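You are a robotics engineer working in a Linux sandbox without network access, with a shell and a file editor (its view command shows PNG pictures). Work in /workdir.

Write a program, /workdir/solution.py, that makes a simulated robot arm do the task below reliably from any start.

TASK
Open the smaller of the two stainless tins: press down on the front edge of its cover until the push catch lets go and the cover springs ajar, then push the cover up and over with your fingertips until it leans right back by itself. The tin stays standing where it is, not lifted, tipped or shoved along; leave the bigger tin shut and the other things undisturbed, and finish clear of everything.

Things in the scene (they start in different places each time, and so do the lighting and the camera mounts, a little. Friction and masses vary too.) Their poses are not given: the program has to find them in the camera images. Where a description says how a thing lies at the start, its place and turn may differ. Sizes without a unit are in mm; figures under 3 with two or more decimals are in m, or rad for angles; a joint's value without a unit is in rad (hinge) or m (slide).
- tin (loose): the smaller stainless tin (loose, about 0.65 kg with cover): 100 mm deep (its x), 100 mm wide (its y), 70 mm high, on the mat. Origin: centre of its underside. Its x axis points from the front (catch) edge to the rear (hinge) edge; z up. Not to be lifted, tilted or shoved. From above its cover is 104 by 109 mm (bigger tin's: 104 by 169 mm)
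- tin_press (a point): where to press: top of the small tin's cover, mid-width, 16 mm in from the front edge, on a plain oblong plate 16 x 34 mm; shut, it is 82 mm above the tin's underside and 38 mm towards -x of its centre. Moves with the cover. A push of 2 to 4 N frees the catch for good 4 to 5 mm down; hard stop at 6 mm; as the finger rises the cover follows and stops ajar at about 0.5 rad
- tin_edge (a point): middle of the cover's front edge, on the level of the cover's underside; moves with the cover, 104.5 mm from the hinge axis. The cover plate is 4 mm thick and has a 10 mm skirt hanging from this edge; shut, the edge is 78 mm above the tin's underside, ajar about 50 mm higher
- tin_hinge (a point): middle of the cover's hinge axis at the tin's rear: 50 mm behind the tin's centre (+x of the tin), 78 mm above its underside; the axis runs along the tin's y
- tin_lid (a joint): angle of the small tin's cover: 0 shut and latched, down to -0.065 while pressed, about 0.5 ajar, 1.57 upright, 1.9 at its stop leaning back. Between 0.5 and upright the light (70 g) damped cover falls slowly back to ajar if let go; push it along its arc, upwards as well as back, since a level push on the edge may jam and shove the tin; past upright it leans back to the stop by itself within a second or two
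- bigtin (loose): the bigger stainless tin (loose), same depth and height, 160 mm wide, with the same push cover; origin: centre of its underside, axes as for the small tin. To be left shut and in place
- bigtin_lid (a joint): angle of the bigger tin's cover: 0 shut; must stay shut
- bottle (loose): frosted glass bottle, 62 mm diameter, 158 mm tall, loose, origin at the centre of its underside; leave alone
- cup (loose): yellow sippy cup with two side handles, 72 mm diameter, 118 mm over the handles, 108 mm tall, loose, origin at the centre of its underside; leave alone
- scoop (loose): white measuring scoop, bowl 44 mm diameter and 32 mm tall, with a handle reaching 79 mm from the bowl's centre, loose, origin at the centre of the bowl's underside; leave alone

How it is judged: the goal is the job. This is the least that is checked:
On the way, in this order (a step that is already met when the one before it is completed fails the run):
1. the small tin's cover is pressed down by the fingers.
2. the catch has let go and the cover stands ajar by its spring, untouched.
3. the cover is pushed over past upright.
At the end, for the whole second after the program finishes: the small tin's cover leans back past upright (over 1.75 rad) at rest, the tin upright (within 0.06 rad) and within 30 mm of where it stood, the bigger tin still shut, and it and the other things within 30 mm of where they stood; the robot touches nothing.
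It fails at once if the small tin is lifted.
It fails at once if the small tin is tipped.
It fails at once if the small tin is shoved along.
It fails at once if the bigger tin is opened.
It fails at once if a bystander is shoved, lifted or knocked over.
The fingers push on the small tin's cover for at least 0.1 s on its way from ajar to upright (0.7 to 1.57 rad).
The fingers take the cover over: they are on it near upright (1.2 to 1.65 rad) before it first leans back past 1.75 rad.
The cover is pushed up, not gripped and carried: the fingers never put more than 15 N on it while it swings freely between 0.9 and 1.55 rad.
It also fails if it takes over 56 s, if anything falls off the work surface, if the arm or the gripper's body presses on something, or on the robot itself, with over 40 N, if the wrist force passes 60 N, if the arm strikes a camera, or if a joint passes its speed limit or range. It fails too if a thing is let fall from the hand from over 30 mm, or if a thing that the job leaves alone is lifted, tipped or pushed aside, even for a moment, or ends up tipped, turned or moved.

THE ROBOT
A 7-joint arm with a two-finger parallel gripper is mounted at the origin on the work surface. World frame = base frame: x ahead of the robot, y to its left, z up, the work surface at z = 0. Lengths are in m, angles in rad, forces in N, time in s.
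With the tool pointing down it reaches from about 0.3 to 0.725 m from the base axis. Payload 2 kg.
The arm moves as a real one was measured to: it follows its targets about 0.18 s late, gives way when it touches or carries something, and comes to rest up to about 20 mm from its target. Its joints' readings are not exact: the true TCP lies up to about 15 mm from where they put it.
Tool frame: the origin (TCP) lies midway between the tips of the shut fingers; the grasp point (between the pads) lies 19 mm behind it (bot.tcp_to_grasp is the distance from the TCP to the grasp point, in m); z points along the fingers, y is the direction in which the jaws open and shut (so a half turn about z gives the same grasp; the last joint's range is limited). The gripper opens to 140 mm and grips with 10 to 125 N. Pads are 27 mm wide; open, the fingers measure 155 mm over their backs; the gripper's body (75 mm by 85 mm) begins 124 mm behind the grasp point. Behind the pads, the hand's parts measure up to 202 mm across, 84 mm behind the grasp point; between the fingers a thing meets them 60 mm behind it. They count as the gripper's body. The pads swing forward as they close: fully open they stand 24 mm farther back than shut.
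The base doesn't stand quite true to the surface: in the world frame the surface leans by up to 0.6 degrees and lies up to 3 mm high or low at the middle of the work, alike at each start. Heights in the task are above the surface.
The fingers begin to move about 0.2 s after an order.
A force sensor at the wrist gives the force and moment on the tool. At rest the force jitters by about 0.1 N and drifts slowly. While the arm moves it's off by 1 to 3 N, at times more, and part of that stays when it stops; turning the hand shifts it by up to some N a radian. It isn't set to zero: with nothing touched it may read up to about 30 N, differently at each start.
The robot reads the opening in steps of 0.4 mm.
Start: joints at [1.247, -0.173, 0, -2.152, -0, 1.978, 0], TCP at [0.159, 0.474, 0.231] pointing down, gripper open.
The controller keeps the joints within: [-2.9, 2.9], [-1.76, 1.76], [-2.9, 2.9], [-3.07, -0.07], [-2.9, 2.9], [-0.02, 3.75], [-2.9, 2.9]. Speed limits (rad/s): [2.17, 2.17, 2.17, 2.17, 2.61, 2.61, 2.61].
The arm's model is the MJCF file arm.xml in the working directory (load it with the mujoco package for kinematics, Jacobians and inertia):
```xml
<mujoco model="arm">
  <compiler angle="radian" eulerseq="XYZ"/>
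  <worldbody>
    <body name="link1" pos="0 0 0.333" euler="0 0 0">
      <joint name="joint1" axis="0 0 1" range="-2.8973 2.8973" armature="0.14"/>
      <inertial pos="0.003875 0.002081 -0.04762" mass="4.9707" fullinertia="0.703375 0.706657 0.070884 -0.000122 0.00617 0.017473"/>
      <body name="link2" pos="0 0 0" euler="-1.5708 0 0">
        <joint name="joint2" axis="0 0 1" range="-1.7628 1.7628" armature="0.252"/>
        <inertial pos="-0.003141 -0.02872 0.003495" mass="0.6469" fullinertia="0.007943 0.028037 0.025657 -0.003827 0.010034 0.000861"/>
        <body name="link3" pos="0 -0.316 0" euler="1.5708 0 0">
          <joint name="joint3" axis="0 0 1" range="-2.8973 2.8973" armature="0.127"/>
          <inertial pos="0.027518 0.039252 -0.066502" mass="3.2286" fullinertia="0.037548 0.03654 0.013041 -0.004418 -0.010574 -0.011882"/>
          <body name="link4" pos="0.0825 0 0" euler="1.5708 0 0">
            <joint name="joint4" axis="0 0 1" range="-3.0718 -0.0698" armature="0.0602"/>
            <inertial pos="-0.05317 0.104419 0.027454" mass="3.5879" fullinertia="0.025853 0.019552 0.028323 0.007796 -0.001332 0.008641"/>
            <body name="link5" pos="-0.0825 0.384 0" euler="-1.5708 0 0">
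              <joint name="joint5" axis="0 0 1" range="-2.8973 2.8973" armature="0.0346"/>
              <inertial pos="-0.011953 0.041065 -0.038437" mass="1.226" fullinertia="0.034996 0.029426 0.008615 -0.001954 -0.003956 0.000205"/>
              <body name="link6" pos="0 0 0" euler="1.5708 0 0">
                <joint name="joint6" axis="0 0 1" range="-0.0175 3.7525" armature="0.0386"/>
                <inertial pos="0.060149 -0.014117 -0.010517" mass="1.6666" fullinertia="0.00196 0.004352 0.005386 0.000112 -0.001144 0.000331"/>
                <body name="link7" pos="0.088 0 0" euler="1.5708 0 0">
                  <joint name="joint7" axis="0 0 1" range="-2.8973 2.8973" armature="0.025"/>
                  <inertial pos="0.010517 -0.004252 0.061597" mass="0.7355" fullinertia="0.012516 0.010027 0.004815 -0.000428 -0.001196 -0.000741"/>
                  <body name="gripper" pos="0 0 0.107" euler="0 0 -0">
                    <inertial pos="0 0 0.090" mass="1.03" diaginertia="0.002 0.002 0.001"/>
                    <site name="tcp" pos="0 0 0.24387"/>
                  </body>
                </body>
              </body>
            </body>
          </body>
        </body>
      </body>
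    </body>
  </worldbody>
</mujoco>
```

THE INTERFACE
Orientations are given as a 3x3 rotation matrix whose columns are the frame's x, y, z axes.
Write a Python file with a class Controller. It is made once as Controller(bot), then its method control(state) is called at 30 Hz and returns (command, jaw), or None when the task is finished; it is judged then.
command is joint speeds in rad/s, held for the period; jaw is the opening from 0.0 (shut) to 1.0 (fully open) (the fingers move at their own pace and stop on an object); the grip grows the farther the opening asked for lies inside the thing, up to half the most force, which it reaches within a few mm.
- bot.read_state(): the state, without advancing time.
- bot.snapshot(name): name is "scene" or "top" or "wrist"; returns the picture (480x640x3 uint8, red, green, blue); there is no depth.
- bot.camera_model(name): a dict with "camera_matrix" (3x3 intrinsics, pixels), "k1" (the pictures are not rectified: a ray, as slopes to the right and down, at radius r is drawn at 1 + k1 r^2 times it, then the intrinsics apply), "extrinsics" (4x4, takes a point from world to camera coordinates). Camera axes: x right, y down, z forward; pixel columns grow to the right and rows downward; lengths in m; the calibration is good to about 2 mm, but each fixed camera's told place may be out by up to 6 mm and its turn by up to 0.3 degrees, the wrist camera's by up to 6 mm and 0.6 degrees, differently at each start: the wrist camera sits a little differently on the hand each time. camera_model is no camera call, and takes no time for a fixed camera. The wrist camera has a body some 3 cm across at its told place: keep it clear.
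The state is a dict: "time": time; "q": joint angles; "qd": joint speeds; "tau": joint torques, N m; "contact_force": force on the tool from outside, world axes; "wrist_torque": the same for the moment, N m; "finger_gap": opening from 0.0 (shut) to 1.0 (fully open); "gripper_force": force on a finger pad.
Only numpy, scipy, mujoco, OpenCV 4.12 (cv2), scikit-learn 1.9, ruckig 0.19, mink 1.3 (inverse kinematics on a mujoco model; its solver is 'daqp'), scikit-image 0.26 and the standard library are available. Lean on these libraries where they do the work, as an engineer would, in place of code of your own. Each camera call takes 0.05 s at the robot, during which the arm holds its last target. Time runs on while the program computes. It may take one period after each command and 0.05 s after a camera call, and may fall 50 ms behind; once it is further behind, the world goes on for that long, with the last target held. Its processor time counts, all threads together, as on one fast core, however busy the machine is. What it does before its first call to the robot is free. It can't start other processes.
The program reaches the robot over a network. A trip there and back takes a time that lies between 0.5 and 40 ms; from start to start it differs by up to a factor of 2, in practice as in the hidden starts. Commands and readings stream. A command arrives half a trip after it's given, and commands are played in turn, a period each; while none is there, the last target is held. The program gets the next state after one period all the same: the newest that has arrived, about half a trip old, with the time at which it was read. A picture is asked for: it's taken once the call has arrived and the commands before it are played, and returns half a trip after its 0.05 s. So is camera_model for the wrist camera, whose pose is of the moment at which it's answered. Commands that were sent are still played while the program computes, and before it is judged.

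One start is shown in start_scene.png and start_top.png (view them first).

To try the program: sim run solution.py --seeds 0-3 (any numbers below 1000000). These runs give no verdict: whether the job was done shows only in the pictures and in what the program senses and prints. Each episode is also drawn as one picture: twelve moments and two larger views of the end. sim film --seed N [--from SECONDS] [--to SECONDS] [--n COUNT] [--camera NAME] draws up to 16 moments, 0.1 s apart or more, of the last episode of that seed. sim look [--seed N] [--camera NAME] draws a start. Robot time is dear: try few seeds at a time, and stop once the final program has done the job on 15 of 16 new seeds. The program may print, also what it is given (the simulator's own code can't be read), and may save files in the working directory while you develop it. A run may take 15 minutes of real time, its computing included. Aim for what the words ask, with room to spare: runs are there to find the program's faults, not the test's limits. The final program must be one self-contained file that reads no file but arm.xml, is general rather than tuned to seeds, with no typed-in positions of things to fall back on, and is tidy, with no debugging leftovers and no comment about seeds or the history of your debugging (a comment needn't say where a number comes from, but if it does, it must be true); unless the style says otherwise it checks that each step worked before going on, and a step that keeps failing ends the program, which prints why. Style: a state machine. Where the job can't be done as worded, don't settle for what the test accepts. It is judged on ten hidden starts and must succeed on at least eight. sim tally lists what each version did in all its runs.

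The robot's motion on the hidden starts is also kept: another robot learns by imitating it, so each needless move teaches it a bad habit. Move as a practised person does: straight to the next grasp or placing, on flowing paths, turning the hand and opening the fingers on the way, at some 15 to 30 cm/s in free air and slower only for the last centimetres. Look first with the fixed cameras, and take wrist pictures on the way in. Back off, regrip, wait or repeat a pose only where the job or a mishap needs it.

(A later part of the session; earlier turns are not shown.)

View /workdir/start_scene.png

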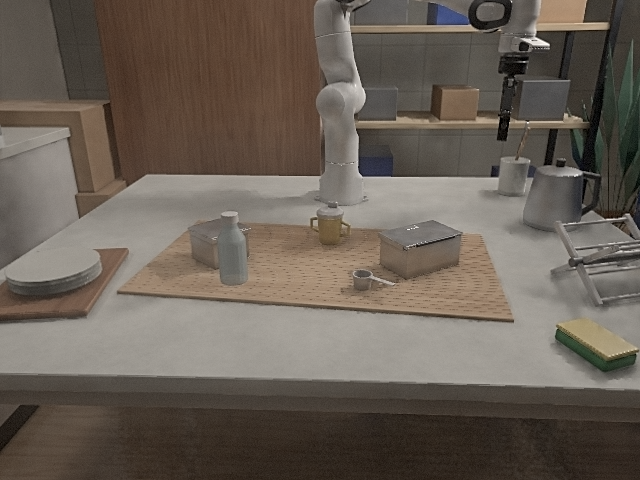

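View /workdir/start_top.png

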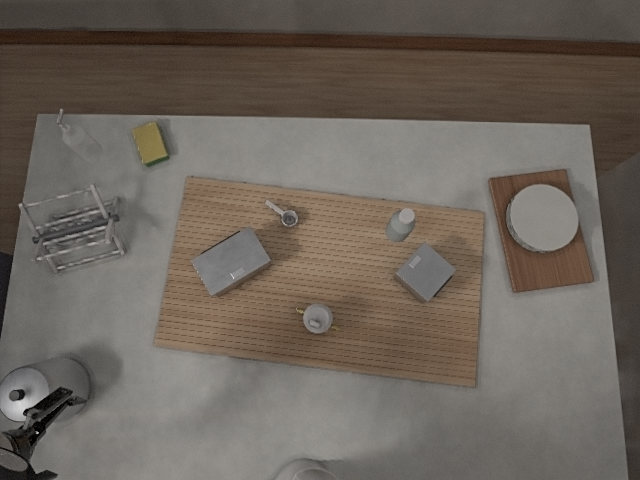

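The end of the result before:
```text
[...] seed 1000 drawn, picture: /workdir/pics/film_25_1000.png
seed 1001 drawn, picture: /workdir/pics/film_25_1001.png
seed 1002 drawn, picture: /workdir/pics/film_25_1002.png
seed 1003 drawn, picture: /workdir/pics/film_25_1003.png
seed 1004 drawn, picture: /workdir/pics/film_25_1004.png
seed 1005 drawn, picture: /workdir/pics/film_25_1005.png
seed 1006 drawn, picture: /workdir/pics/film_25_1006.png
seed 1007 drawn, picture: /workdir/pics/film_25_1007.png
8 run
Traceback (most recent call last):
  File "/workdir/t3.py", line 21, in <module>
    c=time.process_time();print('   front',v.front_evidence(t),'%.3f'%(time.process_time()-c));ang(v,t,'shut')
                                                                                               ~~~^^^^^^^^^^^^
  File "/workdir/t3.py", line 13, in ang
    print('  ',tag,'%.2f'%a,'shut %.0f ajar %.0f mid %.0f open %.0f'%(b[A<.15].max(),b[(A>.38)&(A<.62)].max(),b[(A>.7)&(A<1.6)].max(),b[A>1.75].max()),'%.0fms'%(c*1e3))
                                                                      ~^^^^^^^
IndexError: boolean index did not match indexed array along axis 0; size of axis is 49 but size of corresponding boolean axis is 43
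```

```bash
cd /workdir; sim run solution.py --seeds 1008-1015 | grep -v drawn | awk '/^seed/{printf "\n%s",$0;next}{gsub(/peaks.*limit\)/,"");gsub(/ +/," ");printf "%s;",$0}'; cat > sheet.py <<'E'
import cv2,glob,numpy as np
for k in range(2):
    o=[]
    for s in range(1000+8*k,1008+8*k):
        im=cv2.imread(glob.glob(f'pics/film_*_{s}.png')[0])
        c=lambda x,y:cv2.resize(im[y+60:y+170,x+40:x+270],(460,220),interpolation=cv2.INTER_CUBIC)
        t=np.hstack([np.vstack([c(0,0),c(900,450)]),cv2.resize(im[675:1125,600:][60:400,100:500],(518,440))]); cv2.putText(t,str(s),(5,20),0,.7,(0,255,255),2); o.append(t)
    cv2.imwrite(f'm{k}.png',np.vstack([np.hstack(o[i*2:i*2+2]) for i in range(4)]))
E
python sheet.py; sim film --seed 1002 --from 2.6 --to 8 --n 16 --camera scene
```

View /workdir/m0.png

View /workdir/m1.png

```text

seed 1008: ran (11.4 s, 0.12 s of it while the program computed) : {'wrist_N': 10.07, 'joint_speed': 0.31}; printed:; 0.00 s survey; 0.00 s approach; 4.08 s press; 5.57 s release; 6.67 s push; 8.88 s withdraw; Done: the cover leans back and the hand is clear.;
seed 1009: ran (11.0 s, 0.12 s of it while the program computed) : {'wrist_N': 10.94, 'joint_speed': 0.44}; printed:; 0.00 s survey; 0.00 s approach; 3.51 s press; 4.83 s release; 5.99 s push; 8.47 s withdraw; Done: the cover leans back and the hand is clear.;
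seed 1010: ran (10.5 s, 0.12 s of it while the program computed) : {'wrist_N': 9.82, 'joint_speed': 0.48}; printed:; 0.00 s survey; 0.00 s approach; 3.38 s press; 4.60 s release; 5.70 s push; 7.98 s withdraw; Done: the cover leans back and the hand is clear.;
seed 1011: ran (9.86 s, 0.12 s of it while the program computed) : {'wrist_N': 11.44, 'joint_speed': 0.28}; printed:; 0.00 s survey; 0.00 s approach; 2.64 s press; 4.03 s release; 5.12 s push; 7.34 s withdraw; Done: the cover leans back and the hand is clear.;
seed 1012: ran (10.02 s, 0.11 s of it while the program computed) : {'wrist_N': 11.6, 'joint_speed': 0.29}; printed:; 0.00 s survey; 0.00 s approach; 2.79 s press; 4.18 s release; 5.28 s push; 7.50 s withdraw; Done: the cover leans back and the hand is clear.;
seed 1013: ran (9.97 s, 0.12 s of it while the program computed) : {'wrist_N': 9.84, 'joint_speed': 0.41}; printed:; 0.00 s survey; 0.00 s approach; 2.65 s press; 4.10 s release; 5.20 s push; 7.45 s withdraw; Done: the cover leans back and the hand is clear.;
seed 1014: ran (10.62 s, 0.11 s of it while the program computed) : {'wrist_N': 11.51, 'joint_speed': 0.27}; printed:; 0.00 s survey; 0.00 s approach; 3.43 s press; 4.78 s release; 5.88 s push; 8.10 s withdraw; Done: the cover leans back and the hand is clear.;
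seed 1015: ran (10.69 s, 0.12 s of it while the program computed) : {'wrist_N': 11.33, 'joint_speed': 0.25}; printed:; 0.00 s survey; 0.00 s approach; 3.44 s press; 4.86 s release; 5.96 s push; 8.18 s withdraw; Done: the cover leans back and the hand is clear.;8 run;picture: /workdir/pics/part_1_1002.png
```

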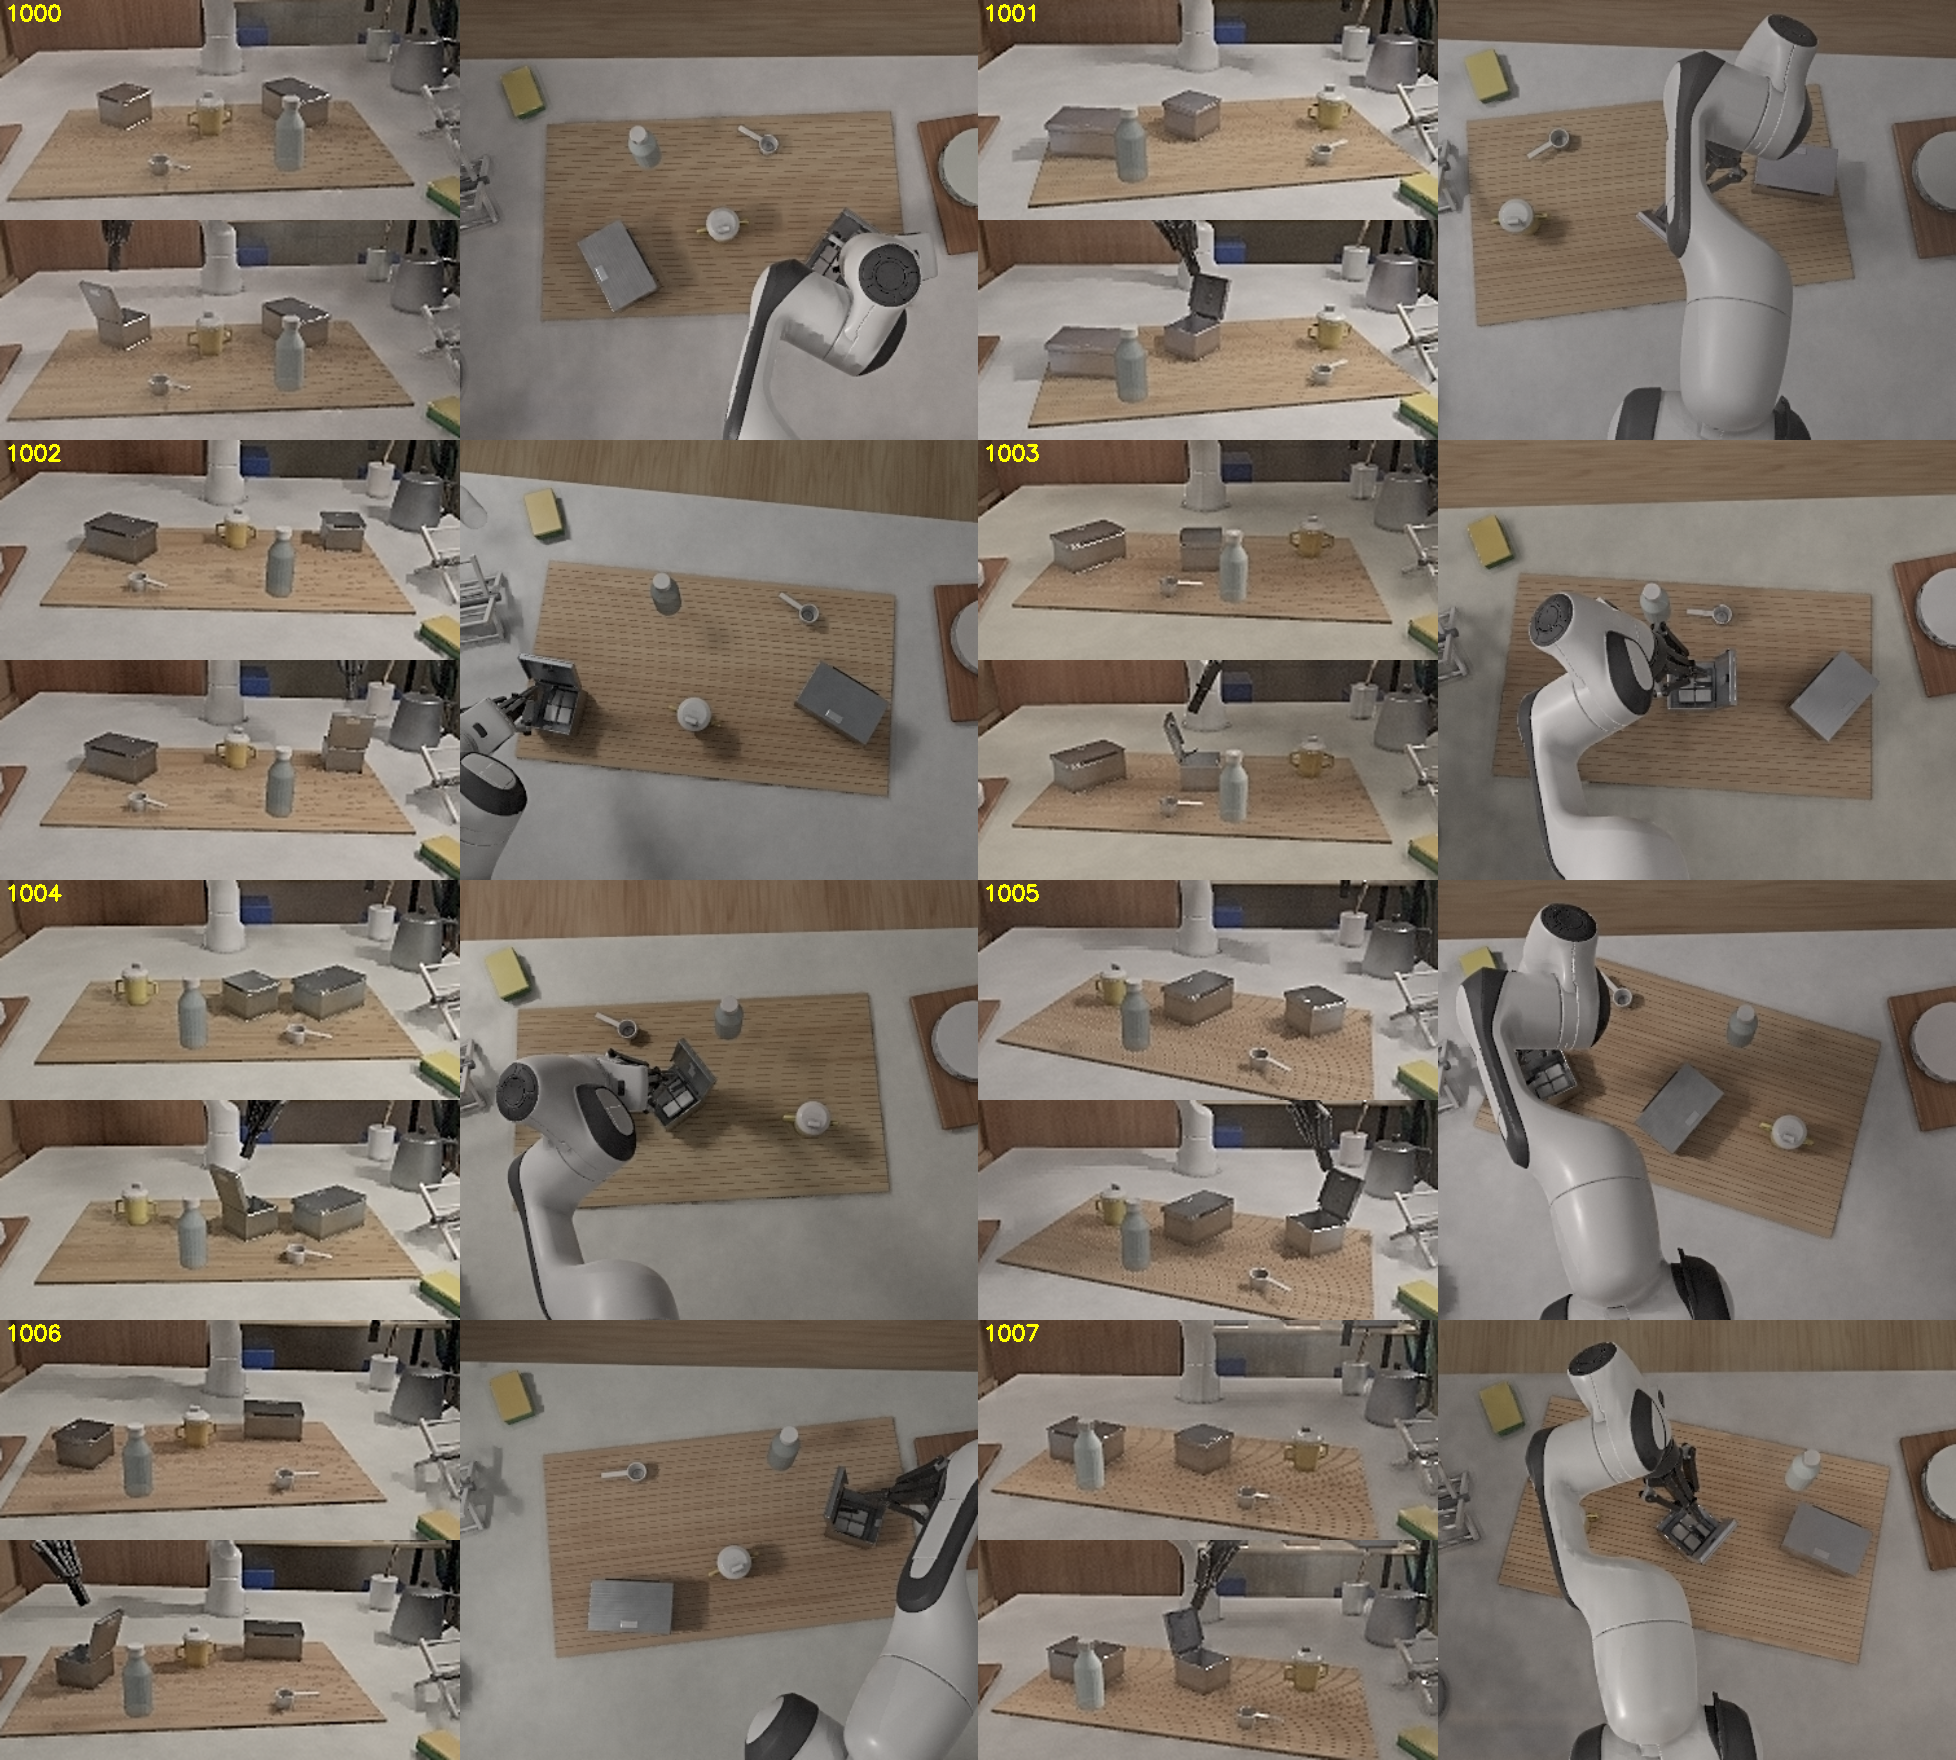

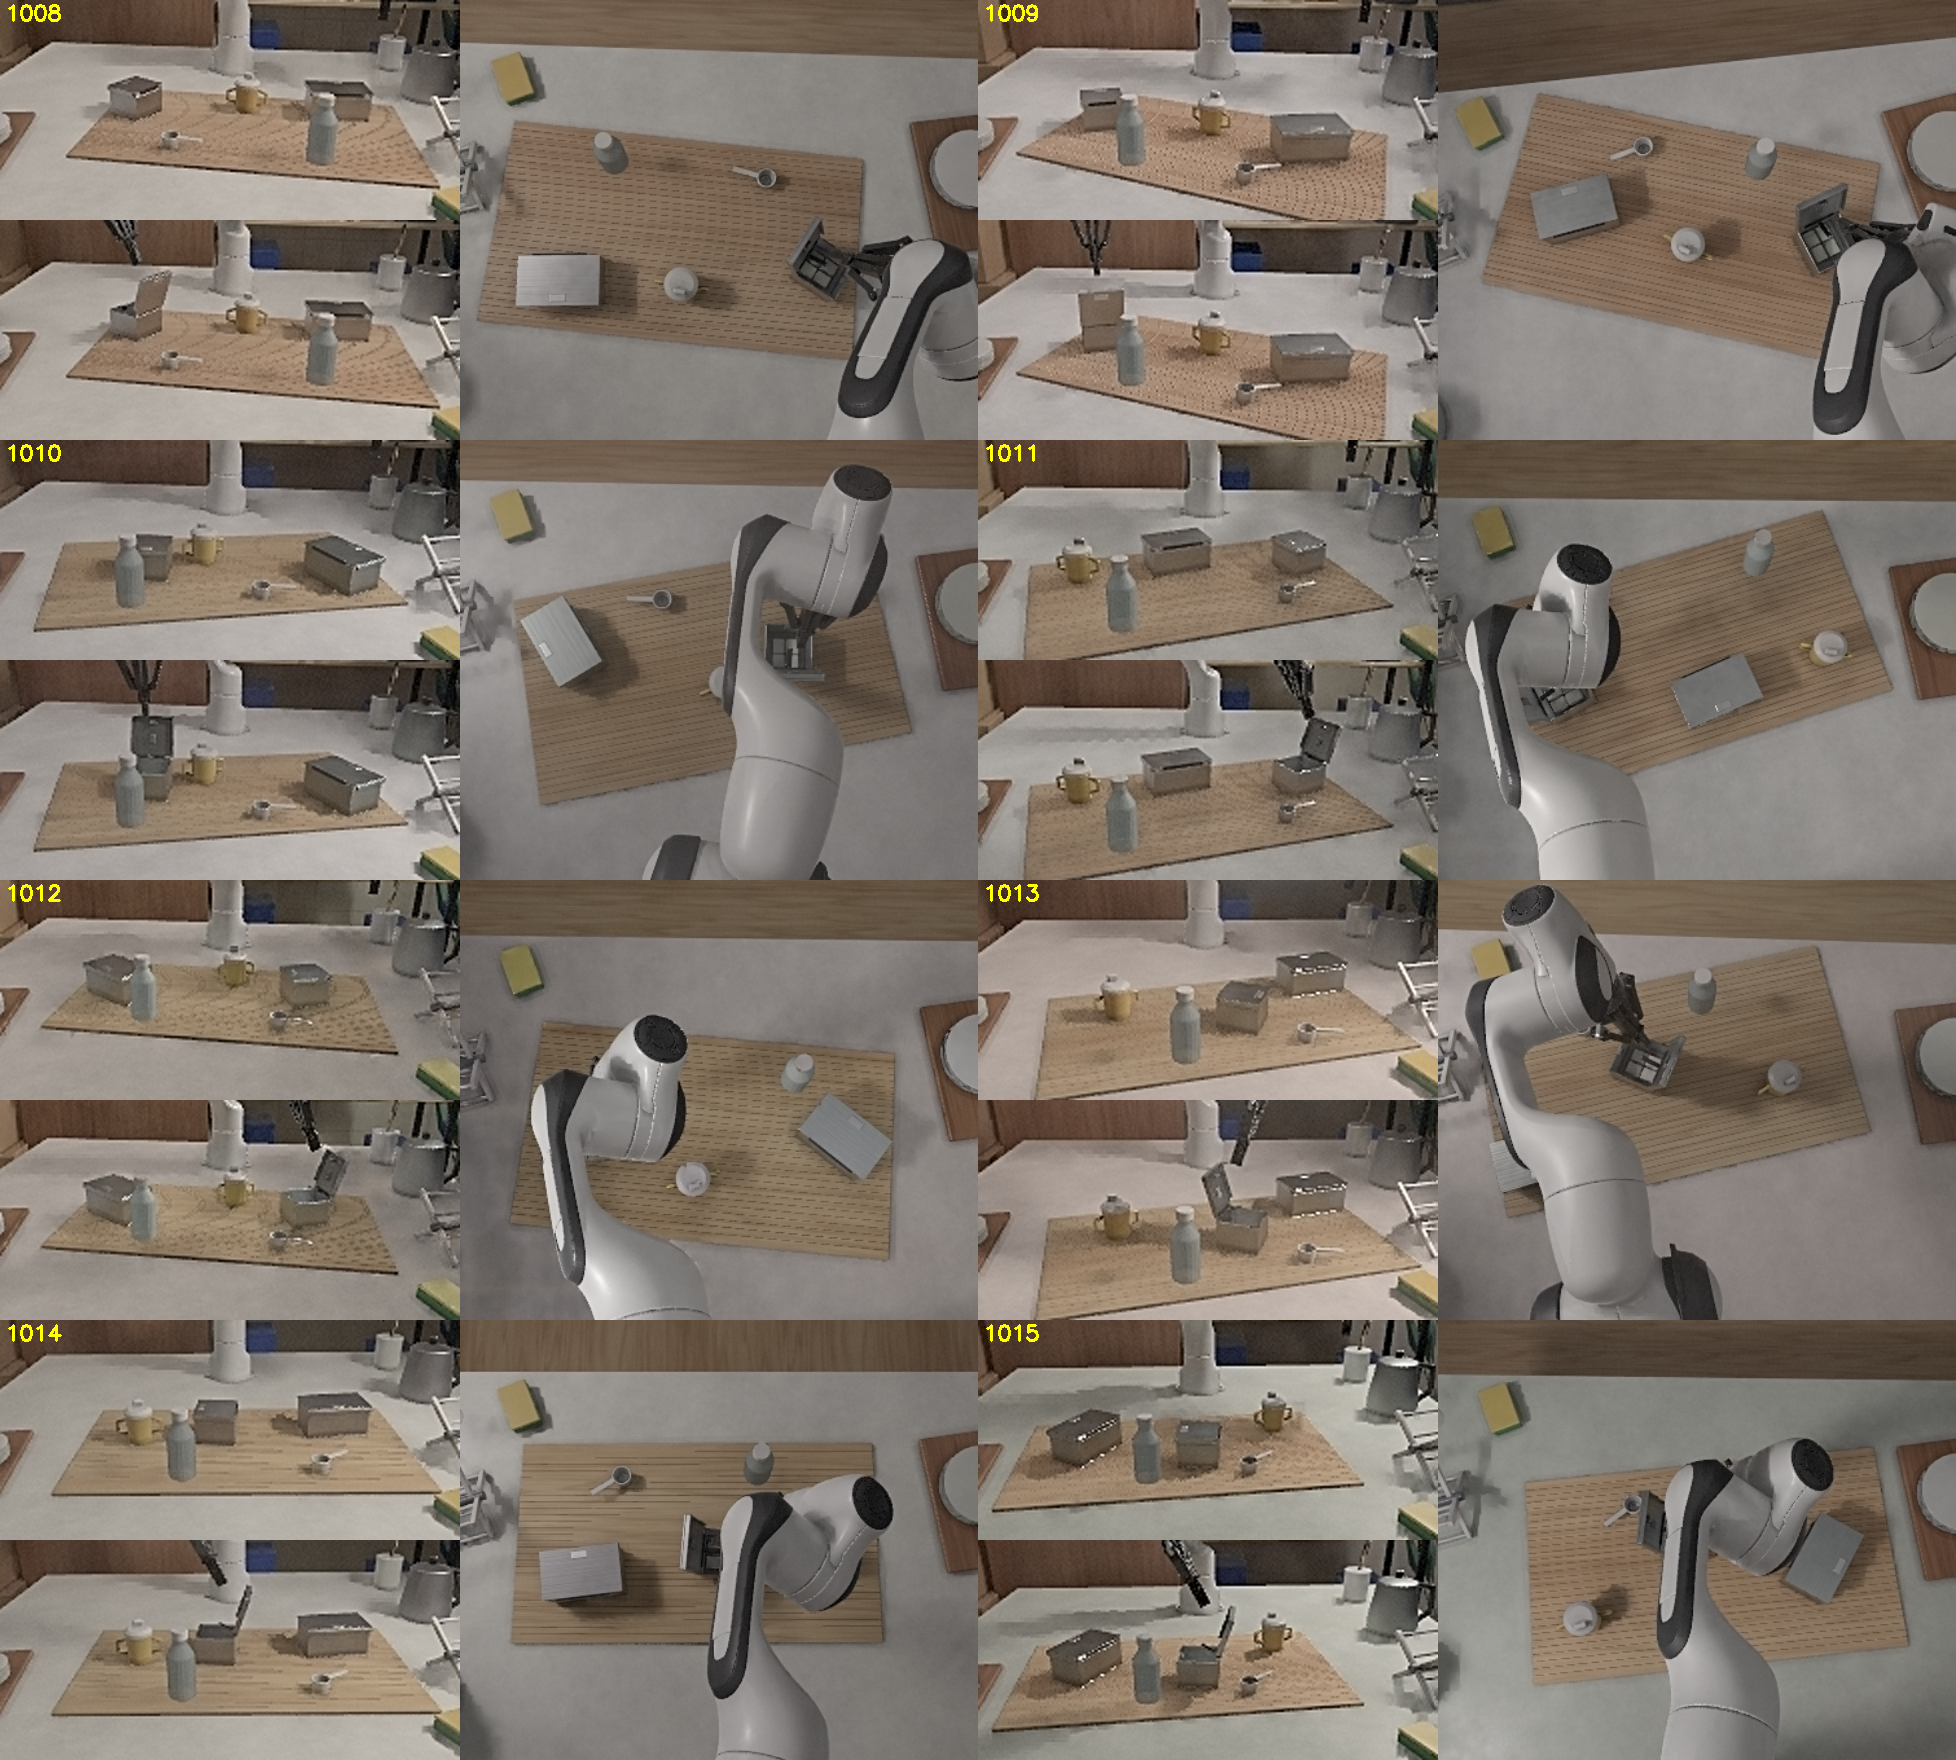

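```bash
cd /workdir; f=$(sim film --seed 1015 --from 4.5 --to 9.0 --n 16 --camera scene | cut -d' ' -f2); python - $f <<'E'
import cv2,sys,numpy as np
im=cv2.imread(sys.argv[1]);H,W=im.shape[:2];print(H,W);h,w=H//4,W//4
o=[cv2.resize(im[r*h+int(.28*h):r*h+int(.62*h),c*w+int(.36*w):c*w+int(.62*w)],(400,392),interpolation=cv2.INTER_CUBIC) for r in range(4) for c in range(4)]
for k,i in enumerate(o):cv2.putText(i,'%.1f'%(4.5+.3*k),(5,25),0,.8,(0,255,255),2)
cv2.imwrite('m0.png',np.vstack([np.hstack(o[i*4:i*4+4]) for i in range(4)]))
E
sim tally; grep -n -i -E "dbg|seed|pickle|open\(" solution.py; mkdir -p scratch; mv a1.py an.py dev*.py e1.py exp1.py fault.py id.py mock.* plant.py probe.py sheet.py t?.py vis.py z.py w.png m1.png m2.png m3.png old data scratch/; ls
```

View /workdir/m0.png

```text
900 1200
version 1, probe.py: 1 runs, on seeds 0; peak wrist force 0 N, highest fall 0 mm, largest shift of a thing to be left alone 0 mm
version 2, e1.py: 2 runs, on seeds 8,15; peak wrist force 10 N, highest fall 0 mm, largest shift of a thing to be left alone 11 mm
version 3, dev.py: 4 runs, on seeds 13,27,45,159; peak wrist force 2 N, highest fall 0 mm, largest shift of a thing to be left alone 0 mm
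version 4, dev.py: 4 runs, on seeds 13,27,45,159; peak wrist force 18 N, highest fall 0 mm, largest shift of a thing to be left alone 46 mm
version 5, dev.py: 4 runs, on seeds 13,100,155,159; peak wrist force 12 N, highest fall 0 mm, largest shift of a thing to be left alone 2 mm
version 6, devf.py: 2 runs, on seeds 62,72; peak wrist force 15 N, highest fall 0 mm, largest shift of a thing to be left alone 6 mm
version 7, solution.py as it stands: 16 runs, on seeds 1000-1015; peak wrist force 12 N, highest fall 0 mm, largest shift of a thing to be left alone 6 mm
arm.xml
m0.png
pics
scratch
solution.py
start_scene.png
start_top.png
```

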